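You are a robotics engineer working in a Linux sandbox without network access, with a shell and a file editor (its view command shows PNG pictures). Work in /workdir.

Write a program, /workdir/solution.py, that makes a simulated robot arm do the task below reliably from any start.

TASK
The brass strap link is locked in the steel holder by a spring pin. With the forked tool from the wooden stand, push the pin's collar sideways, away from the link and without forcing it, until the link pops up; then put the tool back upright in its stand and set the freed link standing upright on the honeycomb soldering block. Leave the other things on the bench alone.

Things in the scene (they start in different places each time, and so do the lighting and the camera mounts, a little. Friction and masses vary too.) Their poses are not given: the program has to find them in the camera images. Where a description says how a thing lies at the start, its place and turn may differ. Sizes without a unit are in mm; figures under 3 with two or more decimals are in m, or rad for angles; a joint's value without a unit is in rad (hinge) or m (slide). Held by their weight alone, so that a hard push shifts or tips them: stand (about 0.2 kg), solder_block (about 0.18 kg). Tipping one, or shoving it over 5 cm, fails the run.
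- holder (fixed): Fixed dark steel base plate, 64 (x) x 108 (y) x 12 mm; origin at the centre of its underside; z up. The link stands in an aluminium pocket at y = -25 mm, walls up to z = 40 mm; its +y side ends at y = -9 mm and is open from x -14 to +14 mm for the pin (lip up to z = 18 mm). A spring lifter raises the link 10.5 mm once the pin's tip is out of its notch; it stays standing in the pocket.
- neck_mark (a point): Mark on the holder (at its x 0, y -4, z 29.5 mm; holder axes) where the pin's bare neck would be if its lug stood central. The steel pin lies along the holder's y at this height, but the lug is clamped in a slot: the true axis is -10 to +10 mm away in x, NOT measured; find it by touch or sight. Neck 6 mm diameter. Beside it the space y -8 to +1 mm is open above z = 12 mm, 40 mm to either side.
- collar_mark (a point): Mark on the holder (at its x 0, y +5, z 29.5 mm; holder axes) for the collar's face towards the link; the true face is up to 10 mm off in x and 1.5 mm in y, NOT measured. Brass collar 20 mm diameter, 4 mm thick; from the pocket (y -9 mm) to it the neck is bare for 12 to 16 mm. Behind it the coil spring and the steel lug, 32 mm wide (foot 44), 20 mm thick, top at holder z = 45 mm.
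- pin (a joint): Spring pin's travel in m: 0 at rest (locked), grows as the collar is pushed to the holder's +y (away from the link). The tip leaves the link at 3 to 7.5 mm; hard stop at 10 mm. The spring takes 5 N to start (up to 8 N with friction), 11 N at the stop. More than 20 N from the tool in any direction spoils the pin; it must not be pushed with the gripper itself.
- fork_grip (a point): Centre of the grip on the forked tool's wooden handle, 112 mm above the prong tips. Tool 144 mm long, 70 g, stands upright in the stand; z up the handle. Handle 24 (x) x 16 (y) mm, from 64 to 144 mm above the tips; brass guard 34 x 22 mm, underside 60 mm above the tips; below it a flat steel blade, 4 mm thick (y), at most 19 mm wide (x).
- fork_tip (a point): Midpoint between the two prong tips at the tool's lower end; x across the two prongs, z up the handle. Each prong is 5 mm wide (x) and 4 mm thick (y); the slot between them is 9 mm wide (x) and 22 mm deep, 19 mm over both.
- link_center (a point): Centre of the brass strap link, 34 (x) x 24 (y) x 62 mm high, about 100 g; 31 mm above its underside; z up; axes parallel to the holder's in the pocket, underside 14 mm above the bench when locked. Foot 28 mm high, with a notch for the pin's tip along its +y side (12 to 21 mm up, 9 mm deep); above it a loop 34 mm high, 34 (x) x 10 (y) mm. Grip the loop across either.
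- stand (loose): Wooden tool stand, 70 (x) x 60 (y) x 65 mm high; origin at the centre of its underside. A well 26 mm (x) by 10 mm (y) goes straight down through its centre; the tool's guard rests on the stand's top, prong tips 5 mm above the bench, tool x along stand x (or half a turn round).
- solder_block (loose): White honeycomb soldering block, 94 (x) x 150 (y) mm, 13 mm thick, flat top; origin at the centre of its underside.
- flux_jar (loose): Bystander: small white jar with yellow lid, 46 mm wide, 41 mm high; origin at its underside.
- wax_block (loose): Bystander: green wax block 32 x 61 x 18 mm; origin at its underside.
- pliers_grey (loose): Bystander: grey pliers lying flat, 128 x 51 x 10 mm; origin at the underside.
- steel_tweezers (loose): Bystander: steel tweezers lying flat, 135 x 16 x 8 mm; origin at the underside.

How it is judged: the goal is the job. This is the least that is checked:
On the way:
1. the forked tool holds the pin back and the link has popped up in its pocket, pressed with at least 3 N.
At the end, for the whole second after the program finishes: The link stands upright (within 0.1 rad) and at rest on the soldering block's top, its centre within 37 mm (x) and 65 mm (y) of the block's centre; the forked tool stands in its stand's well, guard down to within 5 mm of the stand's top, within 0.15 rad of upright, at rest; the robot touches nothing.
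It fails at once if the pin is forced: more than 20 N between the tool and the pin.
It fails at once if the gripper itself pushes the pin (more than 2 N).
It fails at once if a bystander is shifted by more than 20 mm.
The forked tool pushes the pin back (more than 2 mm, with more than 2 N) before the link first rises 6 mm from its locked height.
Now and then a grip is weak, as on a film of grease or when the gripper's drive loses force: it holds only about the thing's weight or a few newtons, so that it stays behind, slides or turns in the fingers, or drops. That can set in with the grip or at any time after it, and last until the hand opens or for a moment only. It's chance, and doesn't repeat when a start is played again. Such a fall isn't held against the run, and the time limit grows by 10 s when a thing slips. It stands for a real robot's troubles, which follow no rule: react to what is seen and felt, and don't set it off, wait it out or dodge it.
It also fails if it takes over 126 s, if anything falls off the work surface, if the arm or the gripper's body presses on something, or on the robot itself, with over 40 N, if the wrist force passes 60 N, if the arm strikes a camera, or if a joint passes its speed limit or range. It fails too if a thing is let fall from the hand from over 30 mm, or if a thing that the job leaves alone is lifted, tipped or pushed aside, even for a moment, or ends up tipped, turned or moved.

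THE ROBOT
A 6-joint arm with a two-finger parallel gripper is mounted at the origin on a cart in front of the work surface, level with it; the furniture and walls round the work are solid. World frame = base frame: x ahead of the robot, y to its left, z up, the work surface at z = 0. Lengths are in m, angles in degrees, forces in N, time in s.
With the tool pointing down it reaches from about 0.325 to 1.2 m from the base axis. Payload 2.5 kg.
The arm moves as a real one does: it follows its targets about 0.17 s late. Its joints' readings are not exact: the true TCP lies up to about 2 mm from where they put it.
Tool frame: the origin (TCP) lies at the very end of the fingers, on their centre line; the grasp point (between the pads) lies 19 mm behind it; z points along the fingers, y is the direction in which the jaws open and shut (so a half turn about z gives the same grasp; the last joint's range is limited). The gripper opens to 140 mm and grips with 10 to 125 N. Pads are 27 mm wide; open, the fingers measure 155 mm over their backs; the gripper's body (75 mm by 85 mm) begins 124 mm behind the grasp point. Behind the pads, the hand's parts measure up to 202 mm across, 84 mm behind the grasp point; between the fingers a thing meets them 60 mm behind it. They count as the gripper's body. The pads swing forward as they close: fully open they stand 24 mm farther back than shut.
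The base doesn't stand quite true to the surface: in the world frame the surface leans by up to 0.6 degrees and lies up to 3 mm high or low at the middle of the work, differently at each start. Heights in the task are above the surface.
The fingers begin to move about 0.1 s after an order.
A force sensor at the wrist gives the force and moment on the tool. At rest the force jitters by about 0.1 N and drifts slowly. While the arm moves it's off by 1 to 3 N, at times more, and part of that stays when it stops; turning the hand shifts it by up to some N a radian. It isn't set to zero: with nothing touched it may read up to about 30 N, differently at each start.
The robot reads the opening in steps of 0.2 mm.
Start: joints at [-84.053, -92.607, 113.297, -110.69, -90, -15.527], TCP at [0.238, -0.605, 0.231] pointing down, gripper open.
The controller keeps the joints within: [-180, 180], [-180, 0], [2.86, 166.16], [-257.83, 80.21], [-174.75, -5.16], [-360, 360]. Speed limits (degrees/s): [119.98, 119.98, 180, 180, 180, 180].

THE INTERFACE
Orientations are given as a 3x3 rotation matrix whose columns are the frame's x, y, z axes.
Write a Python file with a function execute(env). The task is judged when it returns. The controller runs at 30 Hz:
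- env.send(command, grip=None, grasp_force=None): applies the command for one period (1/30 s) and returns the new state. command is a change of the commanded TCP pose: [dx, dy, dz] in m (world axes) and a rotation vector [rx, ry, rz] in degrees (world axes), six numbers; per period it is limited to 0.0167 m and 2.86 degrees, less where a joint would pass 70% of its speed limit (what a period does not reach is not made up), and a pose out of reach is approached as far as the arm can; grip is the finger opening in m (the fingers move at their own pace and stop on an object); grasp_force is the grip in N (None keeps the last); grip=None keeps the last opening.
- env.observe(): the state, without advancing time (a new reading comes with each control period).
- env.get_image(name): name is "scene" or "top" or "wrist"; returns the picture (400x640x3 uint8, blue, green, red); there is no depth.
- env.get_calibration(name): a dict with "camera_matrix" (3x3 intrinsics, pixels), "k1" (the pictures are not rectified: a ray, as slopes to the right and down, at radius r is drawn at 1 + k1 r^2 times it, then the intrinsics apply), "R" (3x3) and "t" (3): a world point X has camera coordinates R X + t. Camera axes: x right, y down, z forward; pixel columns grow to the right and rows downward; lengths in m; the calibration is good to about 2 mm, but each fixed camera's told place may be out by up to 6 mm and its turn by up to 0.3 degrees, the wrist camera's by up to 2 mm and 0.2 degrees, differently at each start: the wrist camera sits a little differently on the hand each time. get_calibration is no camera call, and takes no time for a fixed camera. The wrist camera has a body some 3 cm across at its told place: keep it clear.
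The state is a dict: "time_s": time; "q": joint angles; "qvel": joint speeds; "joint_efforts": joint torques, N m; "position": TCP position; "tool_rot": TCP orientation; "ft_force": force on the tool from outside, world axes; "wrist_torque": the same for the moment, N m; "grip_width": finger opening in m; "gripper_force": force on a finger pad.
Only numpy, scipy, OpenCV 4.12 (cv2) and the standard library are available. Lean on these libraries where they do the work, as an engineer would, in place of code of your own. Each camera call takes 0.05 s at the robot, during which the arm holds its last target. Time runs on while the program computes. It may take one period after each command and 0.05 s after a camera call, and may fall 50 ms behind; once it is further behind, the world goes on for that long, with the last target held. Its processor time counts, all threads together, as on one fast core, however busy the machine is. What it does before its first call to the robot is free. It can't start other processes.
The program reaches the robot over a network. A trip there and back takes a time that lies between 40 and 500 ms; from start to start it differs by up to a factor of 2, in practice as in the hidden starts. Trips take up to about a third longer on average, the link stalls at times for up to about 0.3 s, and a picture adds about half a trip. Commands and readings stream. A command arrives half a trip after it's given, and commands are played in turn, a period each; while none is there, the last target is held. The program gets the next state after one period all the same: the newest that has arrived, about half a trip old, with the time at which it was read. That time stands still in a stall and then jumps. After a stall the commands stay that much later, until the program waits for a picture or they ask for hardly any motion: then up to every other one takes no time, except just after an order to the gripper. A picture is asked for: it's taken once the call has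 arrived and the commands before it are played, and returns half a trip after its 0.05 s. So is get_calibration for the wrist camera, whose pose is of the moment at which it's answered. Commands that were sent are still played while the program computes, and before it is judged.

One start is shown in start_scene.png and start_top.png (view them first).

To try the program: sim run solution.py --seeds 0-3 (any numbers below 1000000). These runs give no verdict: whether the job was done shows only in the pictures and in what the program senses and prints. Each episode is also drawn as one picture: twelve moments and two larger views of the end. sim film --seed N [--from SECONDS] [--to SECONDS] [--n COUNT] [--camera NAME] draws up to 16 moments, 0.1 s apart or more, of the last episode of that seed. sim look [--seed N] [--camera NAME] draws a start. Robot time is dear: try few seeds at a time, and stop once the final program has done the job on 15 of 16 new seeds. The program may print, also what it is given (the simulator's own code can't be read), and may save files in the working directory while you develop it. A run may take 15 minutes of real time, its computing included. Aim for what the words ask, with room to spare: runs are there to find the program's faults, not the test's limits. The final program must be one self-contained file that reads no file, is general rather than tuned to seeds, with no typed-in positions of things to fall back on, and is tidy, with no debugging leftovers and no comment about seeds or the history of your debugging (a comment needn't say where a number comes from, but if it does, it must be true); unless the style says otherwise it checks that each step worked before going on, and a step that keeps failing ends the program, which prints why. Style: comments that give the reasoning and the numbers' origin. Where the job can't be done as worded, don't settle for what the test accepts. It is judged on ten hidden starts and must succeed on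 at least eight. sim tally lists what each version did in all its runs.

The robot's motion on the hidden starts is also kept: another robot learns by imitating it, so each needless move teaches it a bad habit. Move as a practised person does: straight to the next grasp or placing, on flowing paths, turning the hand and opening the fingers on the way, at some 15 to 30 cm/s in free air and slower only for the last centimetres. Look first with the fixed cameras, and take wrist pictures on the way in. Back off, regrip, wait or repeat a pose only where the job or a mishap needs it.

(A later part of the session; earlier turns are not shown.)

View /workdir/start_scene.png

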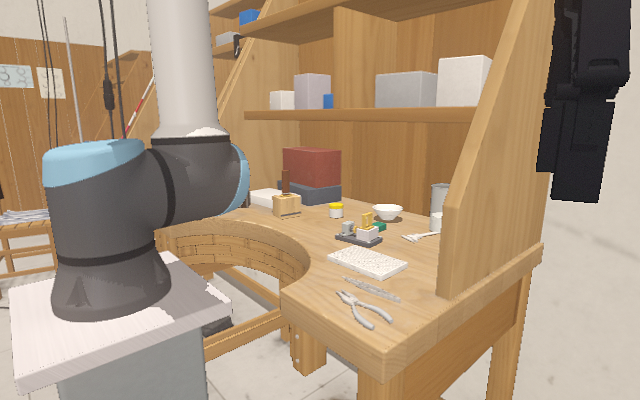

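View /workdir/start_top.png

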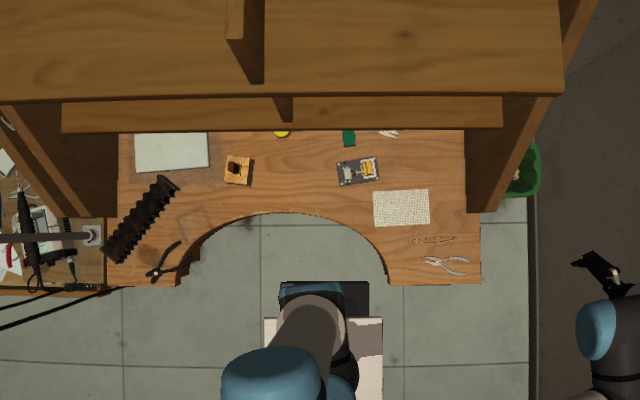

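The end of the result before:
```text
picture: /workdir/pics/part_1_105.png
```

```bash
cd /workdir; p=$(sim film --seed 105 --from 26 --to 31.25 --n 16 --camera wrist | awk '{print $2}'); python3 -c "
import cv2,numpy as np
im=cv2.imread('$p');h,w=im.shape[0]//4,im.shape[1]//4
cv2.imwrite('m.png',np.vstack([np.hstack([cv2.resize(im[i*h:(i+1)*h,j*w:(j+1)*w][int(h*.3):int(h*.85),int(w*.28):int(w*.69)],(400,400),interpolation=cv2.INTER_CUBIC) for j in range(4)]) for i in range(4)]))"; sim run solution.py --seeds 108-115 | grep -v drawn
```

View /workdir/m.png

```text
seed 108: ran (44.26 s, 0.24 s of it while the program computed)
  peaks (forces smoothed over 0.04 s; joint_speed as a share of its limit): {'wrist_N': 15.72, 'joint_speed': 0.32}
  printed:
    Back to the stand for a fresh grip: the grip went weak
    Done: the fork is back in its stand and the link stands on the soldering block
seed 109: ran (31.28 s, 0.27 s of it while the program computed)
  peaks (forces smoothed over 0.04 s; joint_speed as a share of its limit): {'wrist_N': 12.11, 'joint_speed': 0.42}
  printed:
    Done: the fork is back in its stand and the link stands on the soldering block
seed 110: ran (32.17 s, 0.27 s of it while the program computed)
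  peaks (forces smoothed over 0.04 s; joint_speed as a share of its limit): {'wrist_N': 14.83, 'joint_speed': 0.42}
  printed:
    Done: the fork is back in its stand and the link stands on the soldering block
seed 111: ran (31.82 s, 0.27 s of it while the program computed)
  peaks (forces smoothed over 0.04 s; joint_speed as a share of its limit): {'wrist_N': 10.88, 'joint_speed': 0.39}
  printed:
    Done: the fork is back in its stand and the link stands on the soldering block
seed 112: ran (34.1 s, 0.28 s of it while the program computed)
  peaks (forces smoothed over 0.04 s; joint_speed as a share of its limit): {'wrist_N': 16.8, 'joint_speed': 0.32}
  printed:
    Done: the fork is back in its stand and the link stands on the soldering block
seed 113: ran (39.46 s, 0.25 s of it while the program computed)
  peaks (forces smoothed over 0.04 s; joint_speed as a share of its limit): {'wrist_N': 21.31, 'joint_speed': 0.41}
  printed:
    Back to the stand for a fresh grip: the grip went weak
    Done: the fork is back in its stand and the link stands on the soldering block
seed 114: ran (33.99 s, 0.28 s of it while the program computed)
  peaks (forces smoothed over 0.04 s; joint_speed as a share of its limit): {'wrist_N': 15.1, 'joint_speed': 0.34}
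  printed:
    Done: the fork is back in its stand and the link stands on the soldering block
seed 115: ran (31.69 s, 0.26 s of it while the program computed)
  peaks (forces smoothed over 0.04 s; joint_speed as a share of its limit): {'wrist_N': 10.89, 'joint_speed': 0.42}
  printed:
    Done: the fork is back in its stand and the link stands on the soldering block
8 run
```

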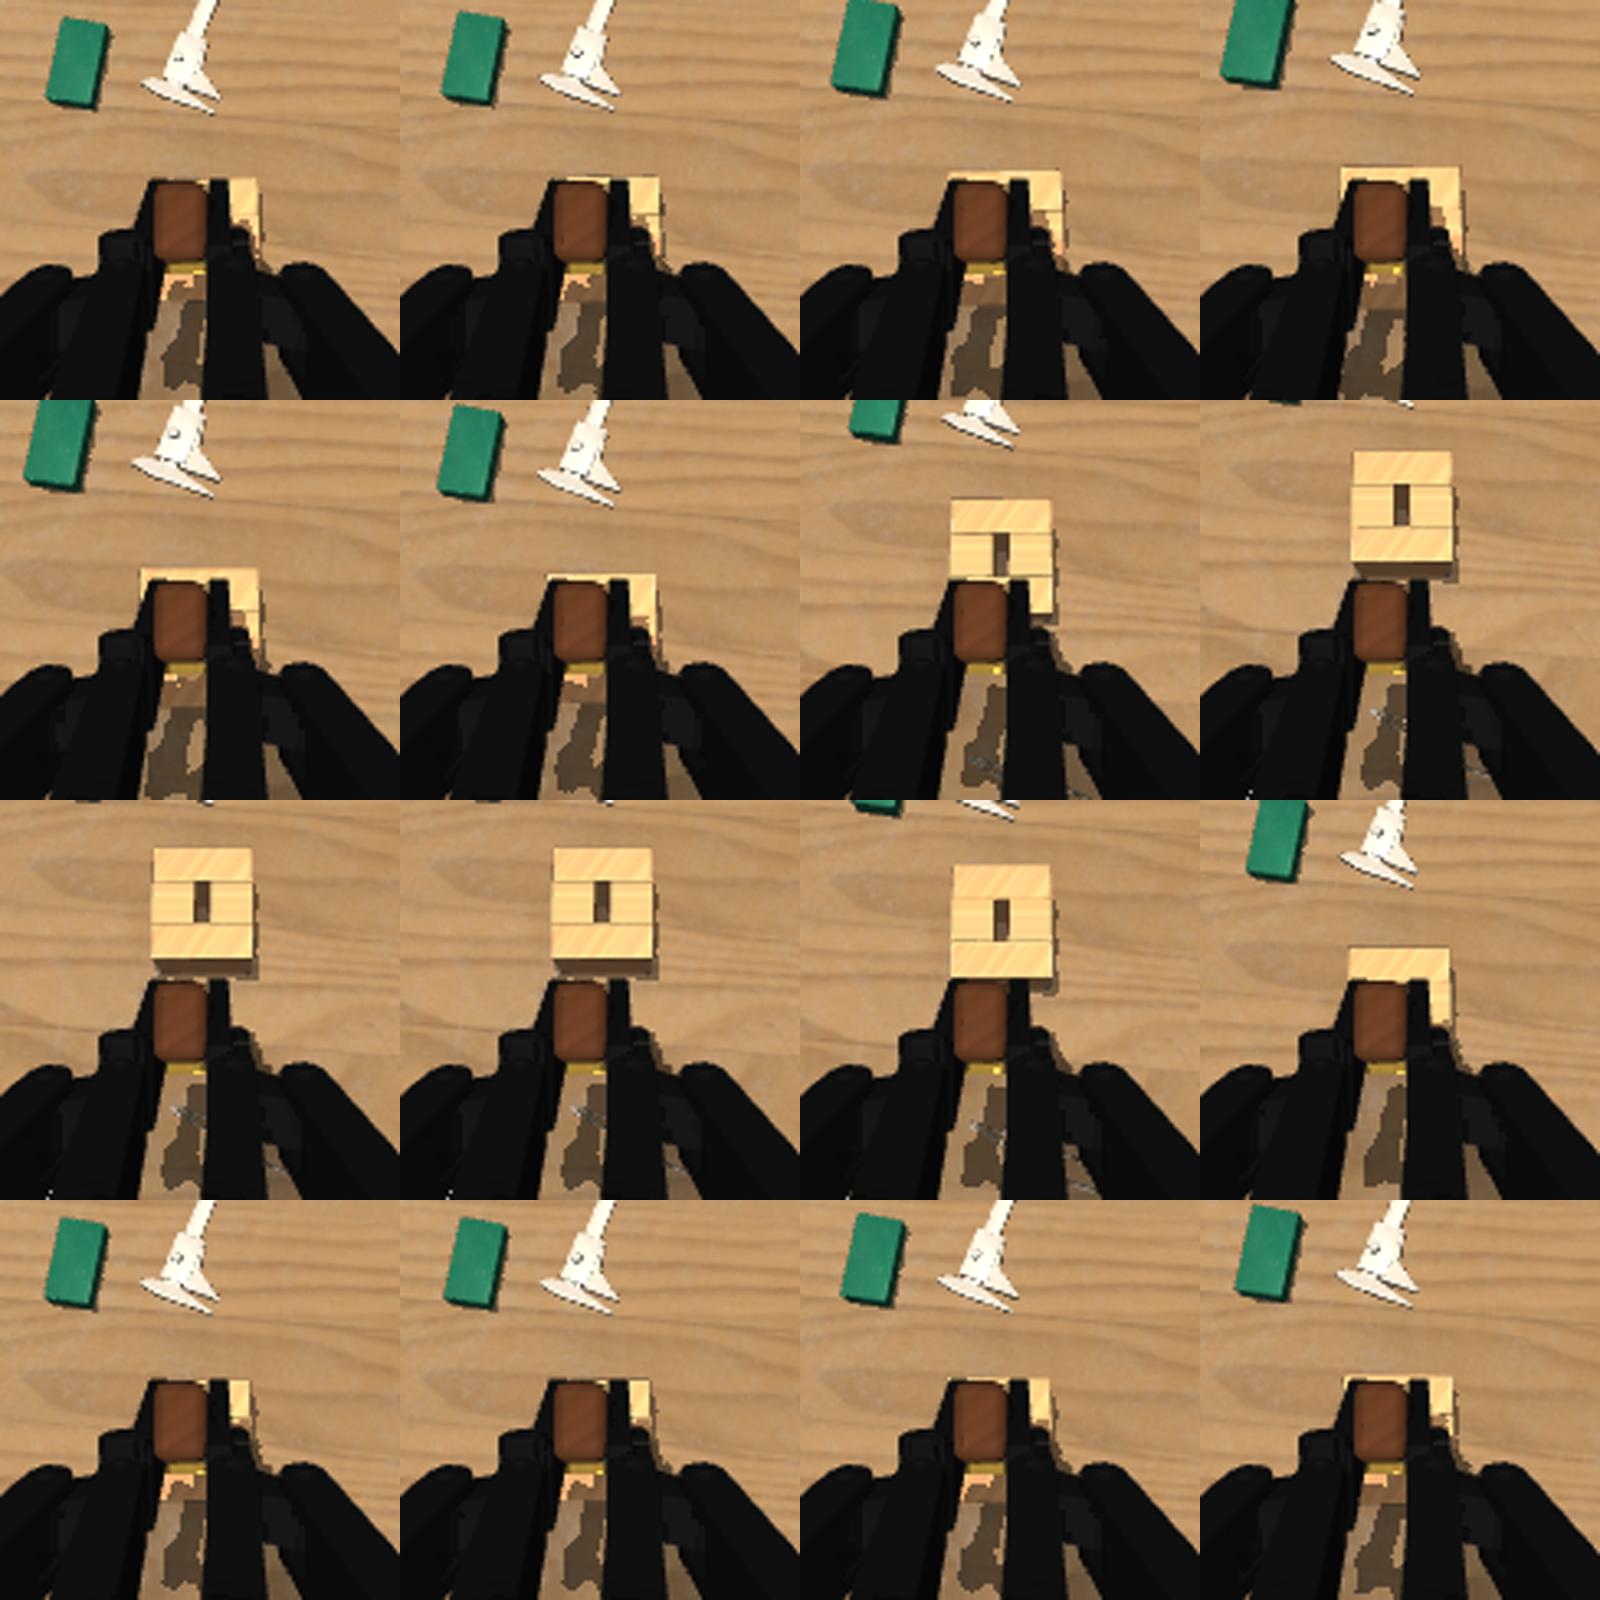

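```bash
cd /workdir; p=$(sim film --seed 105 --from 10.2 --to 13.2 --n 16 --camera wrist | awk '{print $2}'); python3 -c "
import cv2,numpy as np
im=cv2.imread('$p');h,w=im.shape[0]//4,im.shape[1]//4
cv2.imwrite('m.png',np.vstack([np.hstack([cv2.resize(im[i*h:(i+1)*h,j*w:(j+1)*w][int(h*.35):int(h*.85),int(w*.3):int(w*.675)],(400,400),interpolation=cv2.INTER_CUBIC) for j in range(4)]) for i in range(4)]))"
```

View /workdir/m.png

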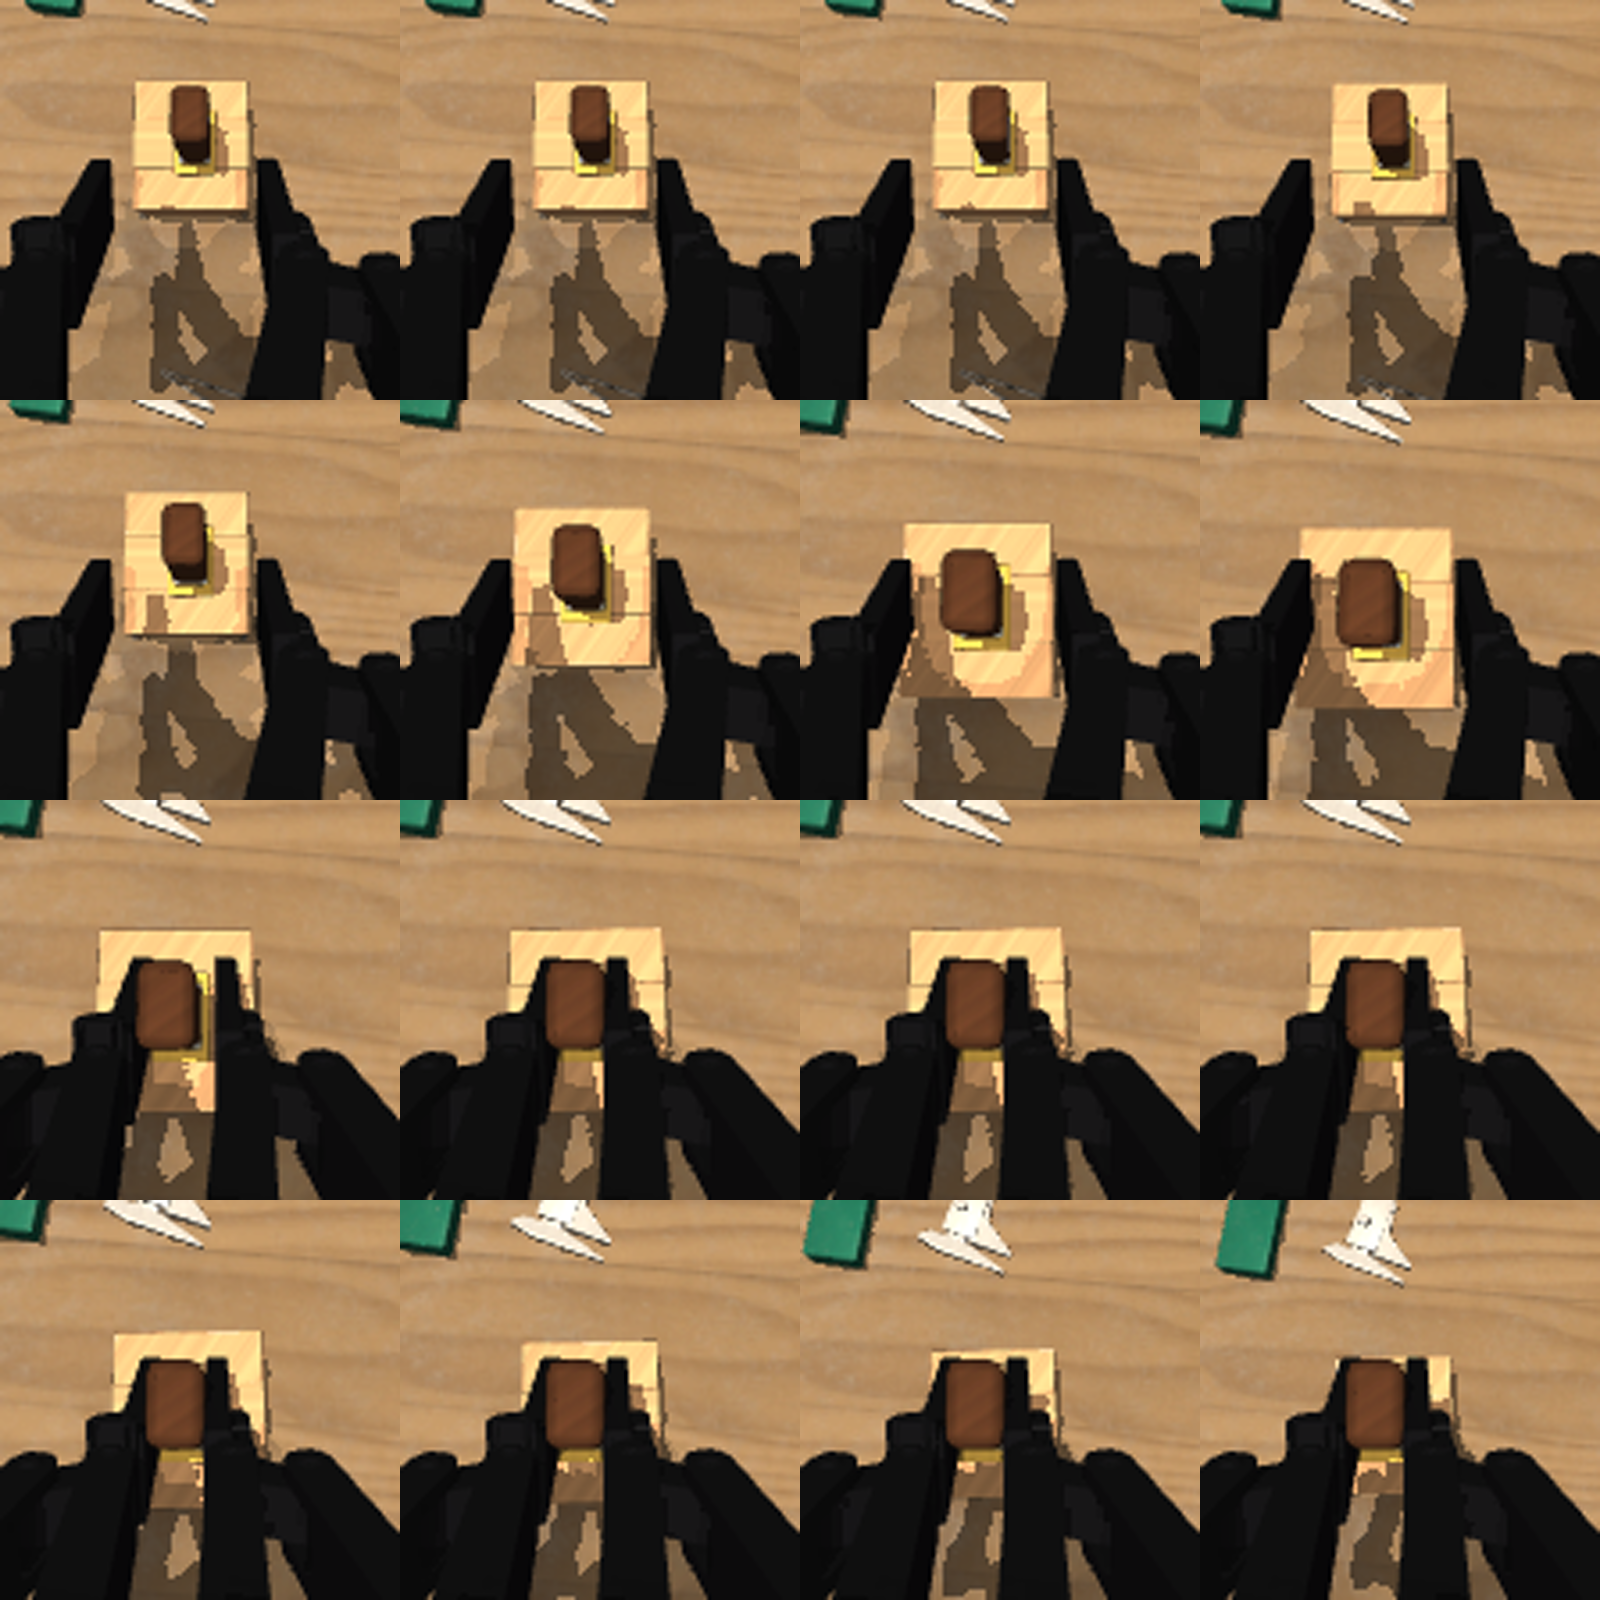

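```bash
cd /workdir; python3 -c "
import cv2,numpy as np,glob
T=[]
for s in range(100,116):
    im=cv2.imread(glob.glob(f'pics/film_*_{s}.png')[0])
    T.append(cv2.putText(np.hstack([cv2.resize(im[520:620,980:1130],(300,200),interpolation=cv2.INTER_CUBIC),im[820:1020,180:380],im[790:990,700:1060]]),str(s),(3,20),0,.7,(0,255,0),2))
cv2.imwrite('m.png',np.vstack([np.hstack(T[i:i+2]) for i in range(0,16,2)]))"; sim tally | tail -8; grep -n "open(\|pickle\|seed" solution.py; python3 -m pyflakes solution.py 2>&1 | head; sed -n 1,48p solution.py
```

View /workdir/m.png

```text
version 7, dev.py: 4 runs, on seeds 24-27; peak wrist force 30 N, highest fall 0 mm, largest shift of a thing to be left alone 0 mm
version 8, dev.py: 8 runs, on seeds 28-35; peak wrist force 14 N, highest fall 0 mm, largest shift of a thing to be left alone 0 mm
version 9, dev.py: 1 runs, on seeds 36; peak wrist force 15 N, highest fall 0 mm, largest shift of a thing to be left alone 0 mm
version 10, dev.py: 1 runs, on seeds 38; peak wrist force 16 N, highest fall 7 mm, largest shift of a thing to be left alone 0 mm
version 11, dev2.py: 4 runs, on seeds 1,26,28,30; peak wrist force 7 N, highest fall 0 mm, largest shift of a thing to be left alone 0 mm
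version 12, dev.py: 1 runs, on seeds 36; peak wrist force 62 N, highest fall 8 mm, largest shift of a thing to be left alone 0 mm
version 13, dev.py: 1 runs, on seeds 44; peak wrist force 11 N, highest fall 0 mm, largest shift of a thing to be left alone 0 mm
version 14, solution.py as it stands: 16 runs, on seeds 100-115; peak wrist force 31 N, highest fall 0 mm, largest shift of a thing to be left alone 0 mm
"""Free the strap link with the forked tool and stand it on the soldering block.

The top camera finds the things to about a centimetre. On the way in to each, one wrist picture
fixes its pose by fitting a model of its edges. The fork is measured in the hand by the same
camera that sees the pin, so most of the camera's and the joints' errors cancel; the slot leaves
only 1.5 mm either side of the neck.

The hand grips across the things' y, so the push on the collar goes squarely into a pad and does
not rely on friction. It leans back towards the robot, which keeps the wrist clear of the shelves
and of the bench's side panel and puts the camera nearly straight above the fingertips.

Lengths are in mm, angles in degrees, speeds in mm/s; metres appear only at the robot's interface.
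Sizes come from the task unless they are marked as measured.
"""
from collections import deque

import cv2
import numpy as np
from scipy.optimize import least_squares
from scipy.spatial.transform import Rotation

DT = 1 / 30
ATTEMPTS = 4

LEAN = 25              # at 22 the camera would be right above the grasp point
PAD_DEPTH = 19         # grasp point behind the TCP
OPENING = 50           # room for the top camera's error on either side of the 16 mm handle
SQUEEZE = 60           # N; the push levers about 1.1 N m into the pads
FAST, BRISK = 270, 170
TOUCH = 2.5            # to touch: the arm is stiff (measured: 18 N/mm) and stops 0.5 s late

# Furniture, triangulated from the two fixed cameras. The side panel stands at y = -390 from
# x = 428 on, so the hand comes in round its front edge.
GATE = np.array([330.0, -330.0, 240.0])
SHELF_X = 603
BENCH = ((330, 660), (-410, 420))

FORK_GRIP = 100        # above the tips: a short lever, with the leaning pads 13 mm off the guard
FORK_CARRY = 103       # tips' height in transit; the popped link's top is at 86.5
TIP_DEPTH = 19         # tips' height in the holder: all of the collar covered, 7 above the plate
VIEW_BACK = 82         # this far before a thing, the held fork does not hide it
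NECK_Z = 29.5
LINK_LOCKED, LINK_RISE = 14, 10.5
LINK_GRIP = np.array([-2.0, 0.0, 55.0])  # from its underside: leaning pads end 4 above the foot
BLOCK_TOP = 13


class Failure(Exception):
```

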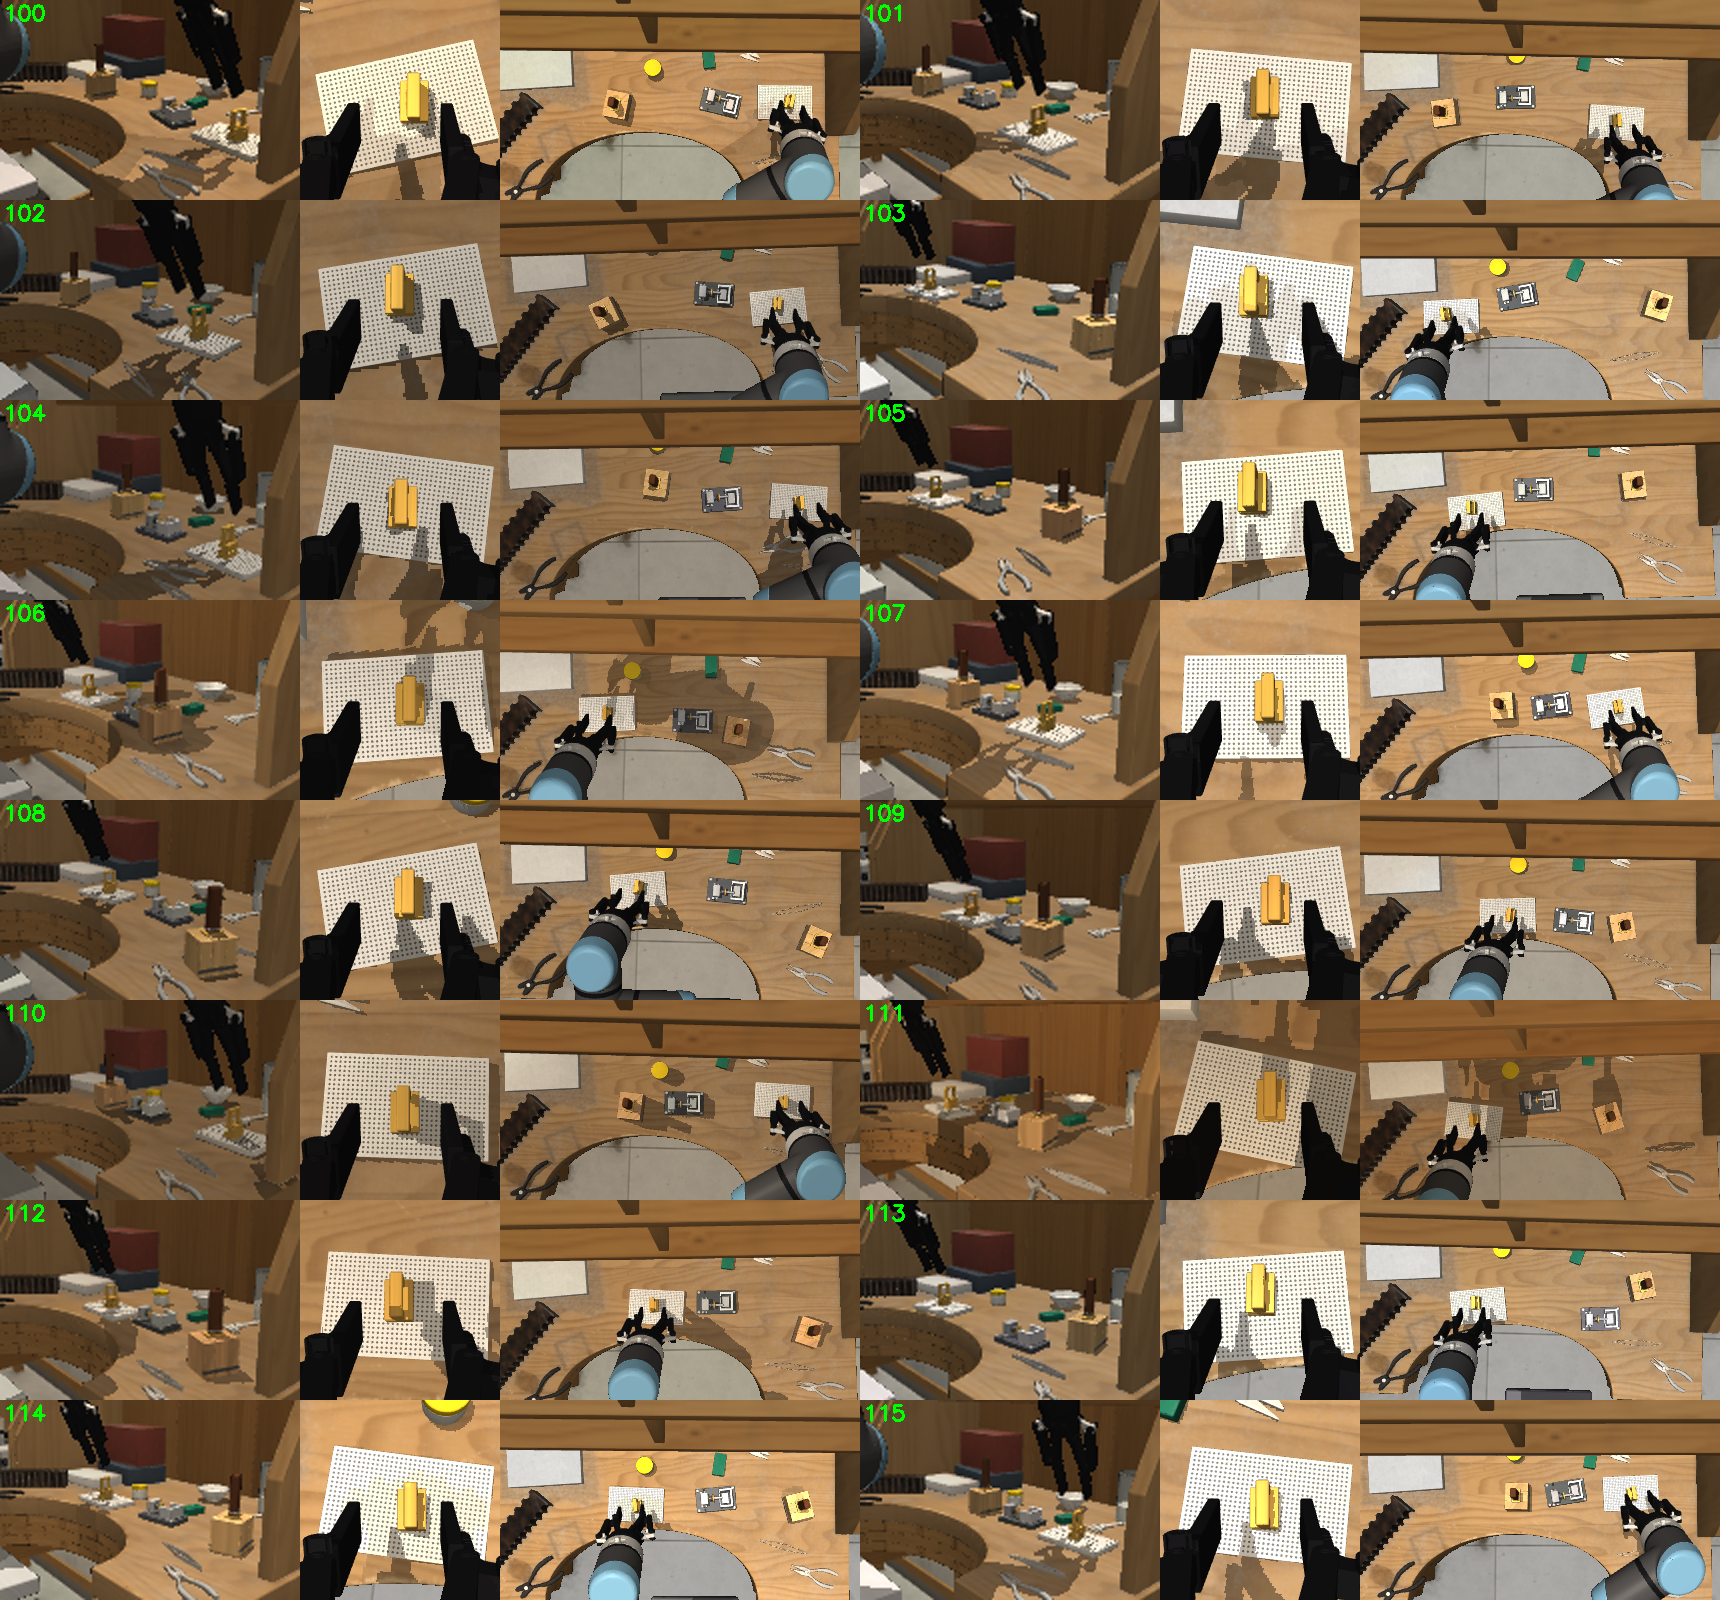

